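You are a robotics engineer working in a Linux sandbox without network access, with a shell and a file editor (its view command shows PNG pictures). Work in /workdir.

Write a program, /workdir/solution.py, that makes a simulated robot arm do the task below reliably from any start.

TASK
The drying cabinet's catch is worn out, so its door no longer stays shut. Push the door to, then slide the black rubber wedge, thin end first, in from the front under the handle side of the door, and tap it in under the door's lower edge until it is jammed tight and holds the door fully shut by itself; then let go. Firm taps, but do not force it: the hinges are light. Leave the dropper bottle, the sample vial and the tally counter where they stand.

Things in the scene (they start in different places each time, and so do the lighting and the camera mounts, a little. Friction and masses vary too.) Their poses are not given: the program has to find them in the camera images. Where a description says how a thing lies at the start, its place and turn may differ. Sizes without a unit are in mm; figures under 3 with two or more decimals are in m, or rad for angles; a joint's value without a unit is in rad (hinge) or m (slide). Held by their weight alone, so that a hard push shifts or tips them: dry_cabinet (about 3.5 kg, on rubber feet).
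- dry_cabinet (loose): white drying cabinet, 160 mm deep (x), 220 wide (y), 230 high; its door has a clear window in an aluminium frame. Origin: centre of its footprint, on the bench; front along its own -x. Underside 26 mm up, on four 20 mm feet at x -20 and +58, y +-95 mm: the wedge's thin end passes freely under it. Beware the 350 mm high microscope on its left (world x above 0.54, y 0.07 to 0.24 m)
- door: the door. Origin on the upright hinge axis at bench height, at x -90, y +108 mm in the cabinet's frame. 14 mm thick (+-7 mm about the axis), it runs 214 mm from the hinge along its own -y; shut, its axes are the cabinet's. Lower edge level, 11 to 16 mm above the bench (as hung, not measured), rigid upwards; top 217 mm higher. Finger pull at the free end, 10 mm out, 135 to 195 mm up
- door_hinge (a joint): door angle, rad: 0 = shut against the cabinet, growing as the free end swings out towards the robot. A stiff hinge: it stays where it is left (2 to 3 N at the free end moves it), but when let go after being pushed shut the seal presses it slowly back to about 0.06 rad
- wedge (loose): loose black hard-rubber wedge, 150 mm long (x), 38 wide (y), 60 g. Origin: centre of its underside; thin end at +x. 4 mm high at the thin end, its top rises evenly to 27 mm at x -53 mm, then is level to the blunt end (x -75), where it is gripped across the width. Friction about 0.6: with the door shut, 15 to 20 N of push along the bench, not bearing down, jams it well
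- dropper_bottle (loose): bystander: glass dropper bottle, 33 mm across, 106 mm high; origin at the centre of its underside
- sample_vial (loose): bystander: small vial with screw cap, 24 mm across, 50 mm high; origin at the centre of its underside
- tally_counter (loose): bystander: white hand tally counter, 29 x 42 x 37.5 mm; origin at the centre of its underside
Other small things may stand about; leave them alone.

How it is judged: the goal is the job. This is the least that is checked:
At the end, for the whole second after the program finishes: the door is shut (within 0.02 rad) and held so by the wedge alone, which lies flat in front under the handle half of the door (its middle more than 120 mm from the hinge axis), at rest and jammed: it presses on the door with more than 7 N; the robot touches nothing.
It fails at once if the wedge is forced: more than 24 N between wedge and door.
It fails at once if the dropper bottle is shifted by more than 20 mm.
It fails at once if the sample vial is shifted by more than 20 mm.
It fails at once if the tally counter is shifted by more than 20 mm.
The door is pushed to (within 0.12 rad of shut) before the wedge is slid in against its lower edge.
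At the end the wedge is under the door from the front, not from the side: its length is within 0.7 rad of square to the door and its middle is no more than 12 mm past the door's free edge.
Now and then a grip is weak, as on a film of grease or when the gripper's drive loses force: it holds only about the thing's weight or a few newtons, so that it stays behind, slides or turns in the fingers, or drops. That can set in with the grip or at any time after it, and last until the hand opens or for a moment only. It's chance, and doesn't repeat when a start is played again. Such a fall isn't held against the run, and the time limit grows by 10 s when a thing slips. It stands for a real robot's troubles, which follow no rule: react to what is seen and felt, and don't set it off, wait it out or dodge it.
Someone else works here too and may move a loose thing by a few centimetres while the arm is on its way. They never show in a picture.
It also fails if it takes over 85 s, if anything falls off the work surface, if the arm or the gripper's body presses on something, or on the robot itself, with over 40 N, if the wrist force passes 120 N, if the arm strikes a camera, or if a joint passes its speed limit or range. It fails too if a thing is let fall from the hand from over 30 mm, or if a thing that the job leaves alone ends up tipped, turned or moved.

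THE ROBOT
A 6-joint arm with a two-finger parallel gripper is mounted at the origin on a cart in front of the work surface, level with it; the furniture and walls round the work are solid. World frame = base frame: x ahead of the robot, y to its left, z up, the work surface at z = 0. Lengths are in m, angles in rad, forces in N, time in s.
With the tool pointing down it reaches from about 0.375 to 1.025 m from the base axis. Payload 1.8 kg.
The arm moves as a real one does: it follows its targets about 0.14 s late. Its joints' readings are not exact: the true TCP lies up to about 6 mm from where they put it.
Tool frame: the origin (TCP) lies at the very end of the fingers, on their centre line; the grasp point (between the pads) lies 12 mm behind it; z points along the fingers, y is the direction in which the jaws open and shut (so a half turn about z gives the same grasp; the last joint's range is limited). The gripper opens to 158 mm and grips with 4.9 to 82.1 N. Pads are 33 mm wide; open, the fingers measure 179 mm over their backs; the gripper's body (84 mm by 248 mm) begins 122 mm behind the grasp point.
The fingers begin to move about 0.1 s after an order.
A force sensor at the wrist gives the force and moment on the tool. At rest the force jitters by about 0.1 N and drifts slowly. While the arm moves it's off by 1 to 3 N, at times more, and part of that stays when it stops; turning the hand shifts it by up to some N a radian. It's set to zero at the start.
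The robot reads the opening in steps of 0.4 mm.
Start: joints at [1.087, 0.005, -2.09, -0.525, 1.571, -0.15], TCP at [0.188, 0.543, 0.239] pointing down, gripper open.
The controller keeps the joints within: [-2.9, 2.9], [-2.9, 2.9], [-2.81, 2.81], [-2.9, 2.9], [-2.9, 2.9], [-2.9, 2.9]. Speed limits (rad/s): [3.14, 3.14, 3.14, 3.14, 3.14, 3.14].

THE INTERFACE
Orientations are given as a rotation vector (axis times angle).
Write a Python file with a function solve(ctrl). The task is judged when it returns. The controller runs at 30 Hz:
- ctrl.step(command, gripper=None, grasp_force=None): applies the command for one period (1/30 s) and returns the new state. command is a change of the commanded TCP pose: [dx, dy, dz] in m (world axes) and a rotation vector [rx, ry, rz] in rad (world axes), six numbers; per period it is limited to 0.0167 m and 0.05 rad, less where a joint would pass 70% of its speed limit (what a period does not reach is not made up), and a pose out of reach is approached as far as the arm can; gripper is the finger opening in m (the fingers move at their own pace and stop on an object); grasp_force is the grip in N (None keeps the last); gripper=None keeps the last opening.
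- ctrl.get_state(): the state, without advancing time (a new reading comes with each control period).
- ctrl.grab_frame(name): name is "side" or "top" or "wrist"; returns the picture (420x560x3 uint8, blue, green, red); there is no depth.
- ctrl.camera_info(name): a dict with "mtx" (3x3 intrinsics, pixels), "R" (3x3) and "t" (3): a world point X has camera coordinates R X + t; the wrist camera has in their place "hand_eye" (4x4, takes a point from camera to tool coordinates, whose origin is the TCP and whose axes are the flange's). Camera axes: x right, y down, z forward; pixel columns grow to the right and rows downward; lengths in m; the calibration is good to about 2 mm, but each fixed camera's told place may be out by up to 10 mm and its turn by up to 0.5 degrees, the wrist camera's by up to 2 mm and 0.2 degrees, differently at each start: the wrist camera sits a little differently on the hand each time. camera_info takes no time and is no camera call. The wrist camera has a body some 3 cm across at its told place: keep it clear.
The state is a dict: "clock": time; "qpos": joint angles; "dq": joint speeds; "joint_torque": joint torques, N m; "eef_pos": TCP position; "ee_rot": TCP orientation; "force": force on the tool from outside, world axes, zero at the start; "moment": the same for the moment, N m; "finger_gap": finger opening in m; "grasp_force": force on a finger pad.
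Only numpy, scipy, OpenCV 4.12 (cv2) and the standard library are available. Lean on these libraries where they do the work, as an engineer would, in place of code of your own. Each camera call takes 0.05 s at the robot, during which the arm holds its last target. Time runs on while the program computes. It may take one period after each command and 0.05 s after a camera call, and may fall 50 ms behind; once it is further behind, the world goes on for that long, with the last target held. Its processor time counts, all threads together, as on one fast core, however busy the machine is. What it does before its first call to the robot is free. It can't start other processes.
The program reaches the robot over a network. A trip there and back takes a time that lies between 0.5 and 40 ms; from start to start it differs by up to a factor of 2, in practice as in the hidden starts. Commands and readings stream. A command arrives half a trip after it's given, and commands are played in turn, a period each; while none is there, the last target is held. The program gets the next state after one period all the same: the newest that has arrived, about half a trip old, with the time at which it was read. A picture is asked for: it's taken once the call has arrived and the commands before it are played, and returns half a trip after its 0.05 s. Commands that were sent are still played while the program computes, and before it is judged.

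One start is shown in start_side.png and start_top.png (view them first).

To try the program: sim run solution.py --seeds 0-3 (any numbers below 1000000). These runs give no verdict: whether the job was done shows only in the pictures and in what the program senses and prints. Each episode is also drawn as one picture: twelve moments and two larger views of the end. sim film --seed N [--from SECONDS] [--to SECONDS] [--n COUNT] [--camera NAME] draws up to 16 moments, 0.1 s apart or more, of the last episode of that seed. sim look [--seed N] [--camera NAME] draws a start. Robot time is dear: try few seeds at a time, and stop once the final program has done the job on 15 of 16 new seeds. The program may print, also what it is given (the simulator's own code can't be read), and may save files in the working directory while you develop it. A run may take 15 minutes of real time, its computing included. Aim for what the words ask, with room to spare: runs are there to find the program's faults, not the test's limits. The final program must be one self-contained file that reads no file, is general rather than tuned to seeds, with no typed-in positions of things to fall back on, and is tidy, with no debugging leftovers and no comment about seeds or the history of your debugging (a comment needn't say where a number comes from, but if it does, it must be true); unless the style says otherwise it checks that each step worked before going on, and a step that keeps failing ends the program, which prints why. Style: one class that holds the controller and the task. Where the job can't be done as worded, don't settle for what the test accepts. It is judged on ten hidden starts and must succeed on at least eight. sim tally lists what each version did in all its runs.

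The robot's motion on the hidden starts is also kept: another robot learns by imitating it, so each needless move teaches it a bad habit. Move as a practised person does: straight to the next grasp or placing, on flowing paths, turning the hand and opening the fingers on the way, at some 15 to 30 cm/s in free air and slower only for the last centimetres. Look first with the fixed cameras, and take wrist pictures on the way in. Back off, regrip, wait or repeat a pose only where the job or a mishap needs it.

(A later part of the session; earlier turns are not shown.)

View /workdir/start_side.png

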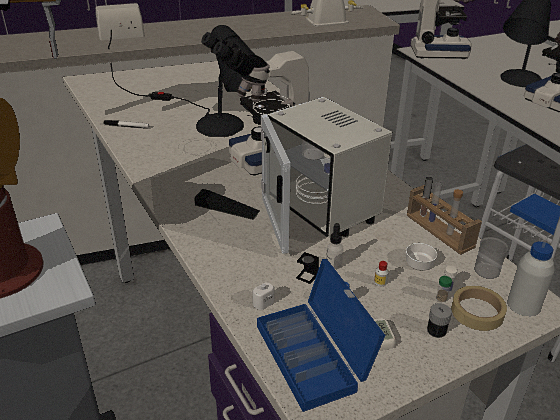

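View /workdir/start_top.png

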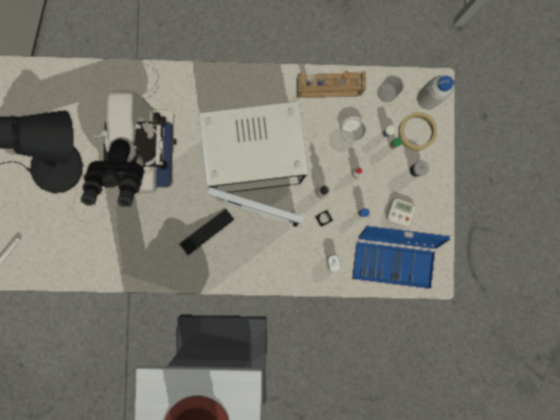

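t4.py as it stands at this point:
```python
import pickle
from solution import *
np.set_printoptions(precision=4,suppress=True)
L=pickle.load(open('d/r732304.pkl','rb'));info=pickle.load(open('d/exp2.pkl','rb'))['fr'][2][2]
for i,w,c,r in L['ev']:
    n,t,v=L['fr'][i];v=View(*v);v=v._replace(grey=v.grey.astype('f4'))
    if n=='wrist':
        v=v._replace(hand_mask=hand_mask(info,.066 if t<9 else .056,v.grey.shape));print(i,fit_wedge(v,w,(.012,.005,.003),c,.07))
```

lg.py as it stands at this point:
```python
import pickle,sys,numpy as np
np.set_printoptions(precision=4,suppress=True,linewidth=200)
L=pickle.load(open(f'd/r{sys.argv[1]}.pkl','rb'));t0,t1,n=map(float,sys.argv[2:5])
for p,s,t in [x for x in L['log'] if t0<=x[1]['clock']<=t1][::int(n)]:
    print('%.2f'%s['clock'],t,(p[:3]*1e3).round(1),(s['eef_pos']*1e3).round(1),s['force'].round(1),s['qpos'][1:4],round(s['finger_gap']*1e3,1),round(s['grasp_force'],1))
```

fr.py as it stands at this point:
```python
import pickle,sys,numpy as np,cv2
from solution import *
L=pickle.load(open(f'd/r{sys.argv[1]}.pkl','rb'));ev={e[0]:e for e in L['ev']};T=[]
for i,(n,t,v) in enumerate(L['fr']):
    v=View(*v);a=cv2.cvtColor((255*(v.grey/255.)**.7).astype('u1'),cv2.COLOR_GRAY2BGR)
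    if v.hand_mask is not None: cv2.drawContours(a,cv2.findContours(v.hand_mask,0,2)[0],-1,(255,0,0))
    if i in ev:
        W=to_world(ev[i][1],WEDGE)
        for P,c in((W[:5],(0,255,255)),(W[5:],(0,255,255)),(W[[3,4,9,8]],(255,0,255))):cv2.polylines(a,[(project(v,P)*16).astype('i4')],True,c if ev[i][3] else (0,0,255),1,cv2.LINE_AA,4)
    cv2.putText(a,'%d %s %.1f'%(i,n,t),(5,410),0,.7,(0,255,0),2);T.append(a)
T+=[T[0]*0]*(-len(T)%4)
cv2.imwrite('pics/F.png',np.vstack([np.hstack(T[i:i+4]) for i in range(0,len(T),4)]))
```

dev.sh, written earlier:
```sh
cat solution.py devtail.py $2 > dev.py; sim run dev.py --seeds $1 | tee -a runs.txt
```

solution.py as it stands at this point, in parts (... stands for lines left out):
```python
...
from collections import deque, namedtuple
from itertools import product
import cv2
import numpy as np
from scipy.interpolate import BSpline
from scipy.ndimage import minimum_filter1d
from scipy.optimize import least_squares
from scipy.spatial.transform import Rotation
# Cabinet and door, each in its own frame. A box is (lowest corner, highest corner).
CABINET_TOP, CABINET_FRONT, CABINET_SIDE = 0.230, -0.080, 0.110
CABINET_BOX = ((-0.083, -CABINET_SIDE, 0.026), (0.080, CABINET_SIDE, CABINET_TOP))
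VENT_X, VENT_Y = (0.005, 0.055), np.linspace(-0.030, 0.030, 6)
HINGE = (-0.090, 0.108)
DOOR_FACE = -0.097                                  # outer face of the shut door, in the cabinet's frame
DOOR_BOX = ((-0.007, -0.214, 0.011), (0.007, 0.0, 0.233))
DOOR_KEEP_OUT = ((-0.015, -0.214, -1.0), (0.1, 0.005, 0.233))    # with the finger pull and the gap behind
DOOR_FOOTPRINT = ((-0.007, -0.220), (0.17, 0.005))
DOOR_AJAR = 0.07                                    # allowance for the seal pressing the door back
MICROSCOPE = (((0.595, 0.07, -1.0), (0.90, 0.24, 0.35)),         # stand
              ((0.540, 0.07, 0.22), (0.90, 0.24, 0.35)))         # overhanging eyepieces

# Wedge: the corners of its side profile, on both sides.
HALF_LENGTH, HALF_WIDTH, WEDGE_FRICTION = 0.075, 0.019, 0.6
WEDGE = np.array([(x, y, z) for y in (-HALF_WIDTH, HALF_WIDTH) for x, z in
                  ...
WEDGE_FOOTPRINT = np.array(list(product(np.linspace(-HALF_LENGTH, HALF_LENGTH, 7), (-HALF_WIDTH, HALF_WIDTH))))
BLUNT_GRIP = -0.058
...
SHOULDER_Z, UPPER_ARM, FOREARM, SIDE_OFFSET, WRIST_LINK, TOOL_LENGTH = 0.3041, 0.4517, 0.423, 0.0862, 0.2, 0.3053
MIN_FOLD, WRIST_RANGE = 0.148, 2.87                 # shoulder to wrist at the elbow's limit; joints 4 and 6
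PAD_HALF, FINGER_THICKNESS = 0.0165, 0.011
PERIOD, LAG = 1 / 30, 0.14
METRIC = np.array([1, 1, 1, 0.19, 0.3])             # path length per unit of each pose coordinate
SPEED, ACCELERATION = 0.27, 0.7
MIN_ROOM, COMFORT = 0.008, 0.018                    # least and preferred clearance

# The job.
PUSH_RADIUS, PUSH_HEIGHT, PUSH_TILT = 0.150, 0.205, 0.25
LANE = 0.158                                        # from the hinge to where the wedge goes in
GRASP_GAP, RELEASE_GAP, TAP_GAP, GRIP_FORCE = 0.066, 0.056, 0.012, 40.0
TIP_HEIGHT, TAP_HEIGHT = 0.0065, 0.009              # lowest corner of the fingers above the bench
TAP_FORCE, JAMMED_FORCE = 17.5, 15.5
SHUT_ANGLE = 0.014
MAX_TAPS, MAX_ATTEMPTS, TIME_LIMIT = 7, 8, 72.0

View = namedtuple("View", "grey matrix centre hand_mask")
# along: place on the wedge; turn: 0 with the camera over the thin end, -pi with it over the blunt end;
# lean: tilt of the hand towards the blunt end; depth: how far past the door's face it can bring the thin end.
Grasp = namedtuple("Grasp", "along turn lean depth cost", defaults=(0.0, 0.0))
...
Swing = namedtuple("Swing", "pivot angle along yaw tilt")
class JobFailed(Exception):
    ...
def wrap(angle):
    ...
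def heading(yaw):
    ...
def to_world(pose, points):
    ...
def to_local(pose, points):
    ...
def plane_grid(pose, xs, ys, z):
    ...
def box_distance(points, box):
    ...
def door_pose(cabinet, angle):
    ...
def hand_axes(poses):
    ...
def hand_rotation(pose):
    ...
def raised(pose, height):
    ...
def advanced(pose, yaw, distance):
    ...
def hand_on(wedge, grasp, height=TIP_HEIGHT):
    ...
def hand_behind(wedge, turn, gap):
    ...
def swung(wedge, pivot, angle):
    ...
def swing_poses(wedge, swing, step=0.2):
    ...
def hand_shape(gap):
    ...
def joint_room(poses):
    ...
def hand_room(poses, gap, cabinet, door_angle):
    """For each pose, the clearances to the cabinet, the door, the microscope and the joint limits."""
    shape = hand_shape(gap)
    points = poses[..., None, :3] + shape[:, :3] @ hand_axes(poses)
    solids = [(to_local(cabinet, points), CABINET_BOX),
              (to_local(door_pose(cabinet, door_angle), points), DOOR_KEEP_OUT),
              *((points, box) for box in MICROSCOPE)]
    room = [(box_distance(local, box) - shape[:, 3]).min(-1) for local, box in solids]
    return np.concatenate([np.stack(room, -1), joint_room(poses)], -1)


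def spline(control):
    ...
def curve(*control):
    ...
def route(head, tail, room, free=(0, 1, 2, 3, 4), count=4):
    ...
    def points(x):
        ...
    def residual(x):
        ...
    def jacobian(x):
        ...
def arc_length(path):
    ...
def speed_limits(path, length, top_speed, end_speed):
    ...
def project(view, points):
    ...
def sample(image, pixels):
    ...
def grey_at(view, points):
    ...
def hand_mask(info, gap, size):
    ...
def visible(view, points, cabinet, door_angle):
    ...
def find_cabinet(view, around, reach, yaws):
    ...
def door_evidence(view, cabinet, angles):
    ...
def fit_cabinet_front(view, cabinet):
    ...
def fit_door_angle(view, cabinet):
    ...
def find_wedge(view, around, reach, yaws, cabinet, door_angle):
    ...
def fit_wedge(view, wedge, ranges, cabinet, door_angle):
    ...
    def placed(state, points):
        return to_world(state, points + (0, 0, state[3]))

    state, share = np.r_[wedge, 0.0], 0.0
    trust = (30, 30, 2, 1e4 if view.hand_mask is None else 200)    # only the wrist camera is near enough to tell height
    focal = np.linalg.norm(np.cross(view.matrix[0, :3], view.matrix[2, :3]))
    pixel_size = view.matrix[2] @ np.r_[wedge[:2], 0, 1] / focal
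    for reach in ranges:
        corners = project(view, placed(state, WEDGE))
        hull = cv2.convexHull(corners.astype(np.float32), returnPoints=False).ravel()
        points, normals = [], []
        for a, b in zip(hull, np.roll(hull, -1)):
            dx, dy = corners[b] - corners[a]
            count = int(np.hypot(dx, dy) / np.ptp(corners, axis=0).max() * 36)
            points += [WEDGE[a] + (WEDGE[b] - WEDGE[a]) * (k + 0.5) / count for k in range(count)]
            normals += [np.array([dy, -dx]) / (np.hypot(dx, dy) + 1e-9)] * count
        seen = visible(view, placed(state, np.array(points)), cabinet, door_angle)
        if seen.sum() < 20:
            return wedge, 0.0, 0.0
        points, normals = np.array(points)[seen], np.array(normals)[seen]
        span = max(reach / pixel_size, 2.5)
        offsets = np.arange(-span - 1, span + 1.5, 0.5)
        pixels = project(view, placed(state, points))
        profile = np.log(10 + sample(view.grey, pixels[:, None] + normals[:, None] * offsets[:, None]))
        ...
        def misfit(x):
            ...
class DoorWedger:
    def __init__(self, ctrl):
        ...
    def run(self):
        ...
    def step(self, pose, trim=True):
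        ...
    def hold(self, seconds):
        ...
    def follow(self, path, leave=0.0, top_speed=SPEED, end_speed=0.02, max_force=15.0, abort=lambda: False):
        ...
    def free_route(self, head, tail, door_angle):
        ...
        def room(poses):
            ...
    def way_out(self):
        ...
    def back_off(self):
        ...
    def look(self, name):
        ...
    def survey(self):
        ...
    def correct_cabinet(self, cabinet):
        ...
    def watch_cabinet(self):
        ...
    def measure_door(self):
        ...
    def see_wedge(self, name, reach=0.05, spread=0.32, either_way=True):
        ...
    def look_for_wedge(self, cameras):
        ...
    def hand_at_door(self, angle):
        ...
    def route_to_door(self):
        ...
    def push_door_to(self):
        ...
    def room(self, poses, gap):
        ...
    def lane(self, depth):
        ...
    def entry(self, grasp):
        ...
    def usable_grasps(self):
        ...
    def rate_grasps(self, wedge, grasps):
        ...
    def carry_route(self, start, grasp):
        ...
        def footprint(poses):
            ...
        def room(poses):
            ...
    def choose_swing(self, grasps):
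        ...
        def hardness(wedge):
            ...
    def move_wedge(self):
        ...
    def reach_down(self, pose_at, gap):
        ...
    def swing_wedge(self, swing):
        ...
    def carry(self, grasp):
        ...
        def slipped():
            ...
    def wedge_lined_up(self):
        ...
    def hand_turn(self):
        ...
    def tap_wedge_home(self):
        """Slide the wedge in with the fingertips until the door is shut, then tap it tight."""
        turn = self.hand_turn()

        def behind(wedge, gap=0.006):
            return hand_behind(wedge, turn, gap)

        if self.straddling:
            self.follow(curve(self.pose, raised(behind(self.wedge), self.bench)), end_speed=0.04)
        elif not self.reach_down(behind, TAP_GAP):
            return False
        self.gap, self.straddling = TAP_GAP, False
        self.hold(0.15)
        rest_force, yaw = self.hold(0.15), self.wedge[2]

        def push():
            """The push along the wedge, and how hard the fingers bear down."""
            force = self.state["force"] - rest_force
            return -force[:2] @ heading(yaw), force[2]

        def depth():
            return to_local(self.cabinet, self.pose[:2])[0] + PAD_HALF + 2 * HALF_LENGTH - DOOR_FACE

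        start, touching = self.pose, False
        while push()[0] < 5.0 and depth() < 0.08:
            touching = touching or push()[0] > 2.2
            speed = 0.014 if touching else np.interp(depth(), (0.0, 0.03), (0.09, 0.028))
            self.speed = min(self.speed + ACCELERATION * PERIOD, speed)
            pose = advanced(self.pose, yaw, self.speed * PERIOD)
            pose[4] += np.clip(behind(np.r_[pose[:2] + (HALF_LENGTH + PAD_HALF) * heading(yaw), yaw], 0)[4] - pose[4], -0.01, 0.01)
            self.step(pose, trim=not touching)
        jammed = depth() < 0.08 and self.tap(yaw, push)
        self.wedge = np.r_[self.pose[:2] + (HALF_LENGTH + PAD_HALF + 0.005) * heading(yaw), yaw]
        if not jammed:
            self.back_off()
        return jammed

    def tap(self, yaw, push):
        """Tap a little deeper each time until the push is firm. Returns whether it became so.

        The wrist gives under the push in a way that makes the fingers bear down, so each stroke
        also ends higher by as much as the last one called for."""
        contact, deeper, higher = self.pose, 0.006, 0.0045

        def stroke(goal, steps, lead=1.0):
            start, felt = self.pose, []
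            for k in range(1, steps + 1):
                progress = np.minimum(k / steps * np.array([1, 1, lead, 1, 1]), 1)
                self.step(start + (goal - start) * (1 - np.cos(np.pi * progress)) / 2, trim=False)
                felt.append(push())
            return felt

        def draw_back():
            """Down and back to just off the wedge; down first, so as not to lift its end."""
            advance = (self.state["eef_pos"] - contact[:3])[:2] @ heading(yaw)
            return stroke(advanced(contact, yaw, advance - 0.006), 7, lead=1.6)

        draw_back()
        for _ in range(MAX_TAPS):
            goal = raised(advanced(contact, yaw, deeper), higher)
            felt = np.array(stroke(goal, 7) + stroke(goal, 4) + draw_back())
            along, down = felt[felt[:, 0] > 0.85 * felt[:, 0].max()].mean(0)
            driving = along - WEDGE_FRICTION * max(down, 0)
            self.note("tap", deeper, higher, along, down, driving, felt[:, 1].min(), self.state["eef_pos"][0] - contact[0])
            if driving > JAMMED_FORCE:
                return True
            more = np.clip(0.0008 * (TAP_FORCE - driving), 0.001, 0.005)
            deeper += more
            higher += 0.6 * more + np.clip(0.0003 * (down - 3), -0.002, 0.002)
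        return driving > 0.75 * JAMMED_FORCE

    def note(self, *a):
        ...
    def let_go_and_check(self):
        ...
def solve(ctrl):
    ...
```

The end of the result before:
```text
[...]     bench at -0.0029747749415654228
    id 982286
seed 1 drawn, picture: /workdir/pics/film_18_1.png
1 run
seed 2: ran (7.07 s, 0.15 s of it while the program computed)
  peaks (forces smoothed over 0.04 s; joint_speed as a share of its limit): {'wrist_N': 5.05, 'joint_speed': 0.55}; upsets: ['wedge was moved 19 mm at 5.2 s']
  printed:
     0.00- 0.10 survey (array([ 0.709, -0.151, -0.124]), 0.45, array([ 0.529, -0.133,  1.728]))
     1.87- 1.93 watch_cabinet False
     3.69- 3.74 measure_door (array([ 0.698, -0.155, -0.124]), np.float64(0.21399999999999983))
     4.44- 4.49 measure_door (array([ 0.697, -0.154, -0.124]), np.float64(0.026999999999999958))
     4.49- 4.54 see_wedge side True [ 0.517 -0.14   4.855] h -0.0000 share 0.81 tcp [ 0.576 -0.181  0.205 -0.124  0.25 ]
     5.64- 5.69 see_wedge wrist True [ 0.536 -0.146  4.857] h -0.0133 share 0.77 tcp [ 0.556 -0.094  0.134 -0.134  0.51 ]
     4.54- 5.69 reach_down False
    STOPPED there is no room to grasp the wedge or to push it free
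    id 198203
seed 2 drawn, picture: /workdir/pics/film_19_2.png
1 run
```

```bash
cd /workdir; cat > ed.py <<'E'
class Ed:
    def __init__(s,f='solution.py'): s.f=f;s.s=open(f).read()
    def rep(s,a,b):
        assert s.s.count(a)==1,(s.s.count(a),a)
        s.s=s.s.replace(a,b)
    def between(s,a,b,new):
        i=s.s.index(a);j=s.s.index(b,i);s.s=s.s[:i]+new+s.s[j:]
    def save(s): open(s.f,'w').write(s.s)
E
python3 - <<'E'
from ed import *
e=Ed()
e.rep("""DOOR_KEEP_OUT = ((-0.015, -0.214, -1.0), (0.1, 0.005, 0.233))    # with the finger pull and the gap behind
""","""DOOR_KEEP_OUT = (((-0.007, -0.214, -1.0), (0.1, 0.005, 0.233)),  # with the gap behind it
                 ((-0.017, -0.214, 0.13), (0.1, -0.02, 0.21)))   # finger pull and gauge
""")
e.between("    solids = [(to_local(cabinet","    return np.concatenate([np.stack(room","""    solids = [(to_local(cabinet, points), [CABINET_BOX]),
              (to_local(door_pose(cabinet, door_angle), points), DOOR_KEEP_OUT), (points, MICROSCOPE)]
    room = [np.min([box_distance(local, box) - shape[:, 3] for box in boxes], (0, -1)) for local, boxes in solids]
""")
e.between("        profile = np.log(10 + sample(view.grey, pixels","        anchor =","""        grey = sample(view.grey, pixels[:, None] + normals[:, None] * offsets[:, None])
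        profile = np.log(10 + grey)
        profile = np.minimum(profile, np.percentile(profile, 90) - 0.55)    # flattens the edges of shadows
        rise = profile[:, 3:] - profile[:, :-3]
        best = (rise * (1 - 0.3 * np.abs(offsets[:-3] + 0.75) / span)).argmax(1)
        clear = rise[np.arange(len(best)), best] > 0.1
        near = np.abs(np.arange(len(offsets) - 1) - best[:, None] - 1.5) < 3
        weight = near * np.maximum(np.diff(grey), 0) + 1e-6
        edges = pixels + normals * (weight @ (offsets[:-1] + 0.25) / weight.sum(1))[:, None]
""")
e.rep("offsets = np.arange(-span - 1, span + 1.5, 0.5)","offsets = np.arange(-span - 1, span + 2, 0.5)")
e.between("        start, touching = self.pose","        jammed = depth()","""        touching = False
        while push()[2] < 5.0 and depth() < 0.08:
            along, down, _ = push()
            touching = touching or along > 2.2
            speed = 0.016 if touching else np.interp(depth(), (0.0, 0.03), (0.09, 0.03))
            self.speed = min(self.speed + ACCELERATION * PERIOD, speed)
            pose = advanced(self.pose, yaw, self.speed * PERIOD)
            pose[2] += touching * np.clip(4e-5 * (down - 1), -0.0003, 0.0004)
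            pose[4] += np.clip(behind(np.r_[pose[:2] + (HALF_LENGTH + PAD_HALF) * heading(yaw), yaw], 0)[4] - pose[4], -0.01, 0.01)
            self.step(pose, trim=not touching)
""")
e.rep('''"""The push along the wedge, and how hard the fingers bear down."""
            force = self.state["force"] - rest_force
            return -force[:2] @ heading(yaw), force[2]''','''"""The push along the wedge, how hard the fingers bear down, and the push less the friction that adds."""
            force = self.state["force"] - rest_force
            along = -force[:2] @ heading(yaw)
            return along, force[2], along - WEDGE_FRICTION * max(force[2], 0)''')
e.between("        The wrist gives under","    def note(",'''        The arm gives under a push in a way that makes the fingers bear down, so a stroke
        runs level up to the wedge and is then aimed upwards as well as inwards."""
        line = np.r_[self.pose[:2], self.bench + TAP_HEIGHT + PAD_HALF * abs(np.sin(self.pose[4])), self.pose[3:]]
        depth, rise = 0.008, 0.0

        def contact():
            return (self.state["eef_pos"] - line[:3])[:2] @ heading(yaw)

        def stroke(goal, steps, climb):
            start, felt = self.pose, []
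            for progress in (1 - np.cos(np.linspace(0, np.pi, steps + 1)[1:])) / 2:
                share = np.array([progress, progress, np.interp(progress, climb, (0, 1)), 1, 1])
                self.step(start + (goal - start) * share, trim=False)
                felt.append(push())
            return felt

        reached = contact()
        stroke(advanced(line, yaw, reached - TAP_DRAW), 6, (0, 0.6))
        for _ in range(MAX_TAPS):
            goal = raised(advanced(line, yaw, reached + depth), 0.6 * depth + rise)
            felt = stroke(goal, 7, (TAP_DRAW / (TAP_DRAW + depth), 1)) + stroke(goal, 4, (0, 1))
            before, reached = reached, contact()
            felt = np.array(felt + stroke(advanced(line, yaw, reached - TAP_DRAW), 7, (0, 0.6)))
            along, down, driving = felt[np.argsort(felt[:, 2])[-3:]].mean(0)
            self.note("tap", depth, rise, along, down, driving, felt[:, 0].max(), felt[:, 1].min(), reached - before)
            if driving > JAMMED_FORCE:
                return True
            depth += np.clip(0.00045 * (TAP_FORCE - driving), 0.0007, 0.003)
            rise += np.clip(0.0001 * (down - 4), -0.001, 0.001)
        return driving > 0.75 * JAMMED_FORCE

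''')
e.rep("TAP_FORCE, JAMMED_FORCE = 17.5, 15.5","TAP_DRAW, TAP_FORCE, JAMMED_FORCE = 0.005, 18.5, 16.3")
e.save()
E
python3 t4.py; sh dev.sh 2 pull.py; sh dev.sh 24 pull.py
```

```text
6 (array([0.4208, 0.0284, 5.3596]), np.float64(-0.008809582480935297), np.float64(0.9884265493112729))
7 (array([0.4196, 0.0255, 5.3622]), np.float64(-0.007604403463292537), np.float64(0.9883444583648177))
8 (array([0.4228, 0.0246, 5.3668]), np.float64(-0.009109265743610121), np.float64(0.9901957971816763))
10 (array([ 0.5621, -0.1275,  0.0276]), np.float64(-0.004923734850381999), np.float64(0.9931917934413366))
seed 2: ran (35.28 s, 0.33 s of it while the program computed)
  peaks (forces smoothed over 0.04 s; joint_speed as a share of its limit): {'wrist_N': 34.71, 'joint_speed': 0.68}; upsets: ['wedge was moved 19 mm at 5.3 s']
  printed:
     0.00- 0.10 survey (array([ 0.709, -0.151, -0.124]), 0.45, array([ 0.529, -0.133,  1.728]))
     1.93- 1.98 watch_cabinet False
     3.75- 3.80 measure_door (array([ 0.698, -0.155, -0.124]), np.float64(0.21399999999999983))
     4.50- 4.55 measure_door (array([ 0.697, -0.154, -0.124]), np.float64(0.026999999999999958))
     4.55- 4.60 see_wedge side True [ 0.517 -0.141  4.864] h -0.0000 share 0.98 tcp [ 0.576 -0.181  0.205 -0.124  0.25 ]
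     5.77- 5.82 see_wedge wrist True [ 0.535 -0.146  4.861] h -0.0115 share 0.90 tcp [ 0.556 -0.093  0.133 -0.135  0.252]
     4.60- 5.82 reach_down False
     6.22- 6.27 see_wedge wrist True [ 0.533 -0.147  4.86 ] h -0.0092 share 0.98 tcp [ 0.555 -0.076  0.12  -0.136  0.495]
     6.70- 6.76 see_wedge wrist True [ 0.533 -0.148  4.86 ] h -0.0098 share 0.98 tcp [ 0.576 -0.082  0.065 -0.125  0.599]
     5.82- 7.39 reach_down True
     8.59- 8.64 see_wedge side True [ 0.521 -0.142  5.998] h -0.0000 share 0.96 tcp [ 0.484 -0.096  0.014 -0.124  0.475]
     7.39- 8.64 swing_wedge [ 0.075  0.6   -0.058 -0.124  0.6  ]
     9.52- 9.57 see_wedge wrist True [ 0.518 -0.142  5.991] h -0.0070 share 0.98 tcp [ 0.472 -0.114  0.104 -0.224  0.243]
     9.97-10.02 see_wedge wrist True [ 0.518 -0.141  5.994] h -0.0111 share 0.99 tcp [ 0.463 -0.125  0.058 -0.29   0.102]
     8.64-10.65 reach_down True
    10.75-10.80 watch_cabinet False
    12.90-12.96 see_wedge wrist True [ 0.545 -0.186 -0.144] h -0.0059 share 0.99 tcp [ 0.485 -0.179  0.01  -0.124  0.1  ]
    10.65-12.96 carry [-0.058  0.     0.1    0.022 -0.32 ]
        tap 0.0080 0.0000 9.2369 -3.0137 9.2369 9.4088 -3.8985 0.0014
        tap 0.0110 -0.0007 26.5186 20.9040 13.9762 26.8845 -2.2131 0.0026
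        tap 0.0130 0.0003 28.2648 21.1141 15.5964 30.9322 -1.0622 0.0028
        tap 0.0143 0.0013 18.3886 5.7070 14.8007 23.1347 -4.1739 0.0032
        tap 0.0160 0.0015 20.4867 8.1403 15.6025 23.4061 -6.1034 0.0039
        tap 0.0173 0.0019 17.9613 2.6688 15.5017 20.1756 -6.4492 0.0045
        tap 0.0187 0.0018 17.2795 1.2719 15.3942 20.7588 -6.7464 0.0053
    15.53-19.93 tap True
    12.96-19.93 tap_wedge_home True
    21.46-21.51 measure_door (array([ 0.712, -0.184, -0.076]), np.float64(-0.00800000000000001))
        door -0.0080
    DONE 21.5083
    23.01-23.06 measure_door (array([ 0.713, -0.158, -0.062]), np.float64(-0.006000000000000012))
    door later -0.006000000000000012
    23.06-23.11 see_wedge wrist True [ 0.606 -0.199 -0.144] h -0.0036 share 0.99 tcp [ 0.501 -0.181  0.22  -0.124  0.22 ]
    pull mm:F/Fz -0.0:2.6/-8.3 -0.1:1.4/-8.8 -0.1:-3.5/-7.8 -0.4:-13.8/4.5 -0.4:-7.7/0.3 -0.3:-0.8/-7.4 0.2:2.4/-10.6 0.1:-6.0/8.4 0.1:0.7/3.9 1.4:6.6/-2.9 1.8:8.0/-0.7 2.4:8.8/0.6 3.7:8.6/0.6 4.9:8.5/0.2 6.0:8.3/0.1 7.2:8.2/0.3 8.3:7.8/0.1 9.4:7.9/0.0 10.5:7.7/0.3
    bench at -0.00350350796330224
    id 198203
seed 2 drawn, picture: /workdir/pics/film_20_2.png
1 run
seed 24: ran (25.51 s, 0.18 s of it while the program computed)
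  peaks (forces smoothed over 0.04 s; joint_speed as a share of its limit): {'wrist_N': 25.15, 'joint_speed': 0.42}; upsets: ['wedge was moved 35 mm at 2.6 s']
  printed:
     0.00- 0.10 survey (array([ 0.653, -0.131,  0.005]), 0.43, array([ 0.431, -0.09 ,  2.513]))
     1.93- 1.98 watch_cabinet False
     3.67- 3.73 measure_door (array([ 0.662, -0.124, -0.   ]), np.float64(0.2979999999999997))
     4.66- 4.72 measure_door (array([ 0.662, -0.123,  0.005]), np.float64(0.016999999999999967))
     4.72- 4.77 see_wedge side True [ 0.415 -0.099  2.467] h -0.0000 share 0.92 tcp [ 0.544 -0.165  0.205 -0.     0.25 ]
     5.92- 5.97 see_wedge wrist True [ 0.407 -0.098  2.442] h -0.0069 share 0.96 tcp [ 0.404 -0.113  0.125 -0.545  0.062]
     6.31- 6.36 see_wedge wrist True [ 0.409 -0.101  2.45 ] h -0.0078 share 0.99 tcp [ 0.408 -0.098  0.055 -0.694  0.001]
     4.77- 6.99 reach_down True
     7.09- 7.14 watch_cabinet False
    10.01-10.06 see_wedge wrist True [ 0.427 -0.181 -0.031] h -0.0071 share 0.72 tcp [ 0.43  -0.174  0.008 -3.142  0.   ]
     6.99-10.06 carry [ 0.    -3.142  0.    -0.06   0.34 ]
        tap 0.0080 0.0000 5.0975 -3.0413 5.0975 5.2656 -3.4841 0.0031
        tap 0.0110 -0.0007 18.8842 16.0517 9.2531 19.2753 -1.7912 0.0028
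        tap 0.0140 0.0003 18.0287 5.4180 14.7779 18.9237 -1.2729 0.0015
        tap 0.0157 0.0004 17.8216 2.6475 16.1534 21.3696 -2.5757 0.0010
        tap 0.0167 0.0003 17.0778 1.9521 15.8355 18.0550 -3.9641 0.0017
        tap 0.0179 0.0001 17.1565 0.9801 15.9652 18.3908 -4.9422 0.0023
        tap 0.0191 -0.0002 16.8130 -0.3577 16.0921 18.6884 -5.0584 0.0032
    18.02-22.43 tap True
    10.06-22.43 tap_wedge_home True
    STOPPED the cabinet's front edge is not where it should be
    id 103830
seed 24 drawn, picture: /workdir/pics/film_21_24.png
1 run
```

```bash
cd /workdir; python3 lg.py 103830 10.0 18.1 5; python3 fr.py 103830
```

View /workdir/pics/F.png

View /workdir/pics/film_21_24.png

```text
10.01 carry [ 429.7 -173.7    8. ] [ 429.9 -176.7    7.2] [ 2.  -1.  -0.1] [ 0.3702 -2.5481 -1.3464] 51.6 0.0
10.22 tap_wedge_home [ 418.1 -174.2    8.1] [ 429.9 -175.3    7. ] [ 2.3 -2.7  1.1] [ 0.3701 -2.5489 -1.3465] 56.0 0.0
10.39 tap_wedge_home [ 387.  -175.4    8.5] [ 411.9 -172.1    6.3] [ 1.8 -1.8 -0.8] [ 0.3561 -2.5903 -1.3711] 56.0 0.0
10.56 tap_wedge_home [ 355.2 -176.6    8.8] [ 378.4 -173.8    7. ] [ 0.3 -2.9 -0.3] [ 0.331  -2.6652 -1.4235] 56.0 0.0
10.72 tap_wedge_home [ 338.1 -177.2    9. ] [ 350.6 -175.3    7.6] [ 0.1 -0.6 -0.1] [ 0.3139 -2.7258 -1.4689] 56.0 0.0
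10.89 tap_wedge_home [ 329.4 -177.6    9.1] [ 335.6 -177.1    9. ] [ 1.6 -1.8 -0.1] [ 0.305  -2.7609 -1.5006] 56.0 0.0
11.06 tap_wedge_home [ 329.4 -177.6    9.1] [ 328.8 -178.     9.5] [ 1.1 -1.1 -0.3] [ 0.3016 -2.7759 -1.5141] 45.8 0.0
11.22 tap_wedge_home [ 331.8 -177.6    9.1] [ 328.5 -178.4    9.7] [ 1.3 -1.5 -0.4] [ 0.3013 -2.7772 -1.5161] 13.9 0.0
11.39 tap_wedge_home [ 346.1 -178.1    9.1] [ 336.3 -180.1   12. ] [ 1.6 -2.1 -0.3] [ 0.3156 -2.7767 -1.5519] 12.1 0.0
11.56 tap_wedge_home [ 353.7 -178.3    9.2] [ 347.6 -180.1   10.7] [ 1.1 -2.3  0.7] [ 0.3616 -2.7764 -1.625 ] 12.1 0.5
11.72 tap_wedge_home [ 356.4 -178.4    9.1] [ 352.1 -179.4    9.8] [ 0.2 -1.6  1.2] [ 0.3819 -2.7765 -1.6556] 12.1 0.6
11.89 tap_wedge_home [ 359.  -178.5    9.1] [ 354.5 -179.     9.2] [ 0.6 -1.9  1. ] [ 0.3939 -2.7765 -1.673 ] 12.1 0.6
12.06 tap_wedge_home [ 361.7 -178.6    9.1] [ 357.  -178.7    8.7] [-0.5 -2.5  0.6] [ 0.4049 -2.776  -1.6889] 12.1 0.6
12.22 tap_wedge_home [ 364.4 -178.6    8.9] [ 361.  -178.5    8.8] [ 0.9 -1.5 -0.4] [ 0.4157 -2.7738 -1.7051] 12.1 0.1
12.39 tap_wedge_home [ 367.  -178.7    8.7] [ 363.5 -178.6    8.4] [-0.6 -1.3  1. ] [ 0.4236 -2.7711 -1.7145] 12.1 0.6
12.56 tap_wedge_home [ 369.7 -178.8    8.5] [ 367.7 -179.1    9.4] [ 1.5 -2.  -1.4] [ 0.4243 -2.765  -1.7143] 12.1 0.1
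12.72 tap_wedge_home [ 372.4 -178.9    8.2] [ 370.8 -179.6    9.6] [ 0.2 -1.7  1.3] [ 0.4256 -2.7592 -1.7122] 12.1 0.5
12.89 tap_wedge_home [ 375.  -179.     8.3] [ 372.7 -179.     8.7] [-0.4 -1.5  1. ] [ 0.4264 -2.7536 -1.7044] 12.1 0.6
13.06 tap_wedge_home [ 377.7 -179.1    8.3] [ 375.1 -178.8    8.3] [ 0.3 -1.7  1.3] [ 0.4264 -2.7477 -1.6973] 12.1 0.7
13.22 tap_wedge_home [ 380.4 -179.1    8.4] [ 377.5 -178.8    8.1] [ 0.2 -1.9  1.1] [ 0.4264 -2.7419 -1.6909] 12.1 0.7
13.39 tap_wedge_home [ 383.  -179.2    8.4] [ 379.9 -178.8    7.9] [-0.  -1.7  0.9] [ 0.4264 -2.736  -1.6848] 12.1 0.6
13.56 tap_wedge_home [ 385.7 -179.3    8.5] [ 382.5 -178.9    7.9] [-0.1 -2.1  0.7] [ 0.4264 -2.7302 -1.6791] 12.1 0.6
13.72 tap_wedge_home [ 388.4 -179.4    8.5] [ 385.2 -178.9    7.9] [ 0.1 -1.6  0.7] [ 0.4265 -2.7243 -1.6734] 12.1 0.5
13.89 tap_wedge_home [ 391.  -179.5    8.4] [ 388. -179.    8.] [ 0.8 -1.9  0.5] [ 0.4266 -2.7183 -1.6681] 12.1 0.2
14.06 tap_wedge_home [ 393.7 -179.6    8.2] [ 390.8 -179.2    8.2] [ 1.  -2.  -0.3] [ 0.4266 -2.7125 -1.6633] 12.1 0.1
14.22 tap_wedge_home [ 396.3 -179.6    8. ] [ 393.7 -179.6    8.6] [ 1.5 -1.1 -0.8] [ 0.4267 -2.7066 -1.6592] 12.1 0.1
14.39 tap_wedge_home [ 399.  -179.7    7.8] [ 396.1 -179.9    8.3] [ 0.5 -1.5  1.3] [ 0.4286 -2.7009 -1.6557] 12.1 0.7
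14.56 tap_wedge_home [ 401.7 -179.8    7.9] [ 398.7 -179.8    7.9] [ 0.3 -1.5  0.8] [ 0.4302 -2.6948 -1.6507] 12.1 0.7
14.72 tap_wedge_home [ 404.3 -179.9    7.9] [ 401.3 -179.7    7.8] [-0.  -1.3  1.1] [ 0.4309 -2.6889 -1.6454] 12.1 0.6
14.89 tap_wedge_home [ 407. -180.    8.] [ 404.  -179.8    7.7] [ 0.5 -1.6  1. ] [ 0.4315 -2.683  -1.6401] 12.1 0.6
15.06 tap_wedge_home [ 409.7 -180.1    7.9] [ 406.7 -179.8    7.7] [ 0.3 -1.5  0.5] [ 0.432  -2.677  -1.6349] 12.1 0.5
15.22 tap_wedge_home [ 412.3 -180.1    7.9] [ 409.3 -179.9    7.7] [ 0.5 -1.8  0.9] [ 0.4328 -2.6711 -1.6301] 12.1 0.6
15.39 tap_wedge_home [ 415.  -180.2    7.9] [ 412.  -180.     7.7] [ 0.7 -2.   0.5] [ 0.4336 -2.6652 -1.6252] 12.1 0.5
15.56 tap_wedge_home [ 417.7 -180.3    7.9] [ 414.7 -180.     7.7] [ 0.7 -1.7  0.7] [ 0.4345 -2.6592 -1.6204] 12.1 0.5
15.72 tap_wedge_home [ 420.3 -180.4    7.8] [ 417.3 -180.2    7.6] [ 0.4 -1.9  0.9] [ 0.4356 -2.6533 -1.616 ] 12.1 0.6
15.89 tap_wedge_home [ 423.  -180.5    7.9] [ 420.  -180.3    7.6] [ 0.3 -1.9  0.9] [ 0.4365 -2.6474 -1.6111] 12.1 0.6
16.06 tap_wedge_home [ 425.7 -180.6    7.8] [ 422.7 -180.3    7.7] [ 0.6 -1.8  0.3] [ 0.4372 -2.6413 -1.606 ] 12.1 0.4
16.23 tap_wedge_home [ 428.3 -180.6    7.8] [ 425.3 -180.4    7.6] [-0.  -1.7  1.1] [ 0.4385 -2.6354 -1.6017] 12.1 0.6
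16.39 tap_wedge_home [ 431.  -180.7    7.7] [ 428.  -180.5    7.6] [ 0.3 -1.6  1.3] [ 0.4397 -2.6294 -1.5972] 12.1 0.6
16.56 tap_wedge_home [ 433.7 -180.8    7.8] [ 430.6 -180.6    7.6] [ 0.1 -2.   1.6] [ 0.4409 -2.6234 -1.5926] 12.1 0.7
16.73 tap_wedge_home [ 436.3 -180.9    7.8] [ 433.4 -180.6    7.6] [ 0.2 -1.6  0.8] [ 0.4417 -2.6173 -1.5875] 12.1 0.4
16.89 tap_wedge_home [ 439.  -181.     7.7] [ 436.  -180.7    7.6] [ 1.1 -2.   0.1] [ 0.443  -2.6114 -1.583 ] 12.1 0.4
17.06 tap_wedge_home [ 441.7 -181.1    7.7] [ 438.6 -180.9    7.5] [ 0.2 -2.   0.8] [ 0.4445 -2.6054 -1.5789] 12.1 0.6
17.23 tap_wedge_home [ 444.3 -181.1    7.7] [ 441.2 -181.1    7.5] [-1.  -1.3  2.1] [ 0.4458 -2.5995 -1.5745] 12.1 1.2
17.39 tap_wedge_home [ 447.  -181.2    8.4] [ 442.5 -181.5    7.3] [-6.7 -0.4  7.8] [ 0.446  -2.5949 -1.5691] 12.1 4.0
17.56 tap_wedge_home [ 449.7 -181.3   10.2] [ 443.8 -181.8    6.9] [-8.4 -0.5 11.1] [ 0.446  -2.5895 -1.561 ] 12.1 5.1
17.73 tap_wedge_home [ 452.3 -181.4   11.8] [ 445.5 -181.2    6.7] [-3.8 -2.2  3.3] [ 0.444  -2.5833 -1.5484] 12.1 2.8
17.89 tap_wedge_home [ 455.  -181.5   11.6] [ 448.  -180.6    7.4] [-2.3 -2.4 -2.1] [ 0.4409 -2.5772 -1.5377] 12.1 1.9
18.06 tap [ 456.3 -181.5   11.1] [ 450.9 -181.3    8.3] [-4.6 -2.1 -3.2] [ 0.4405 -2.5715 -1.534 ] 12.1 2.9
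```

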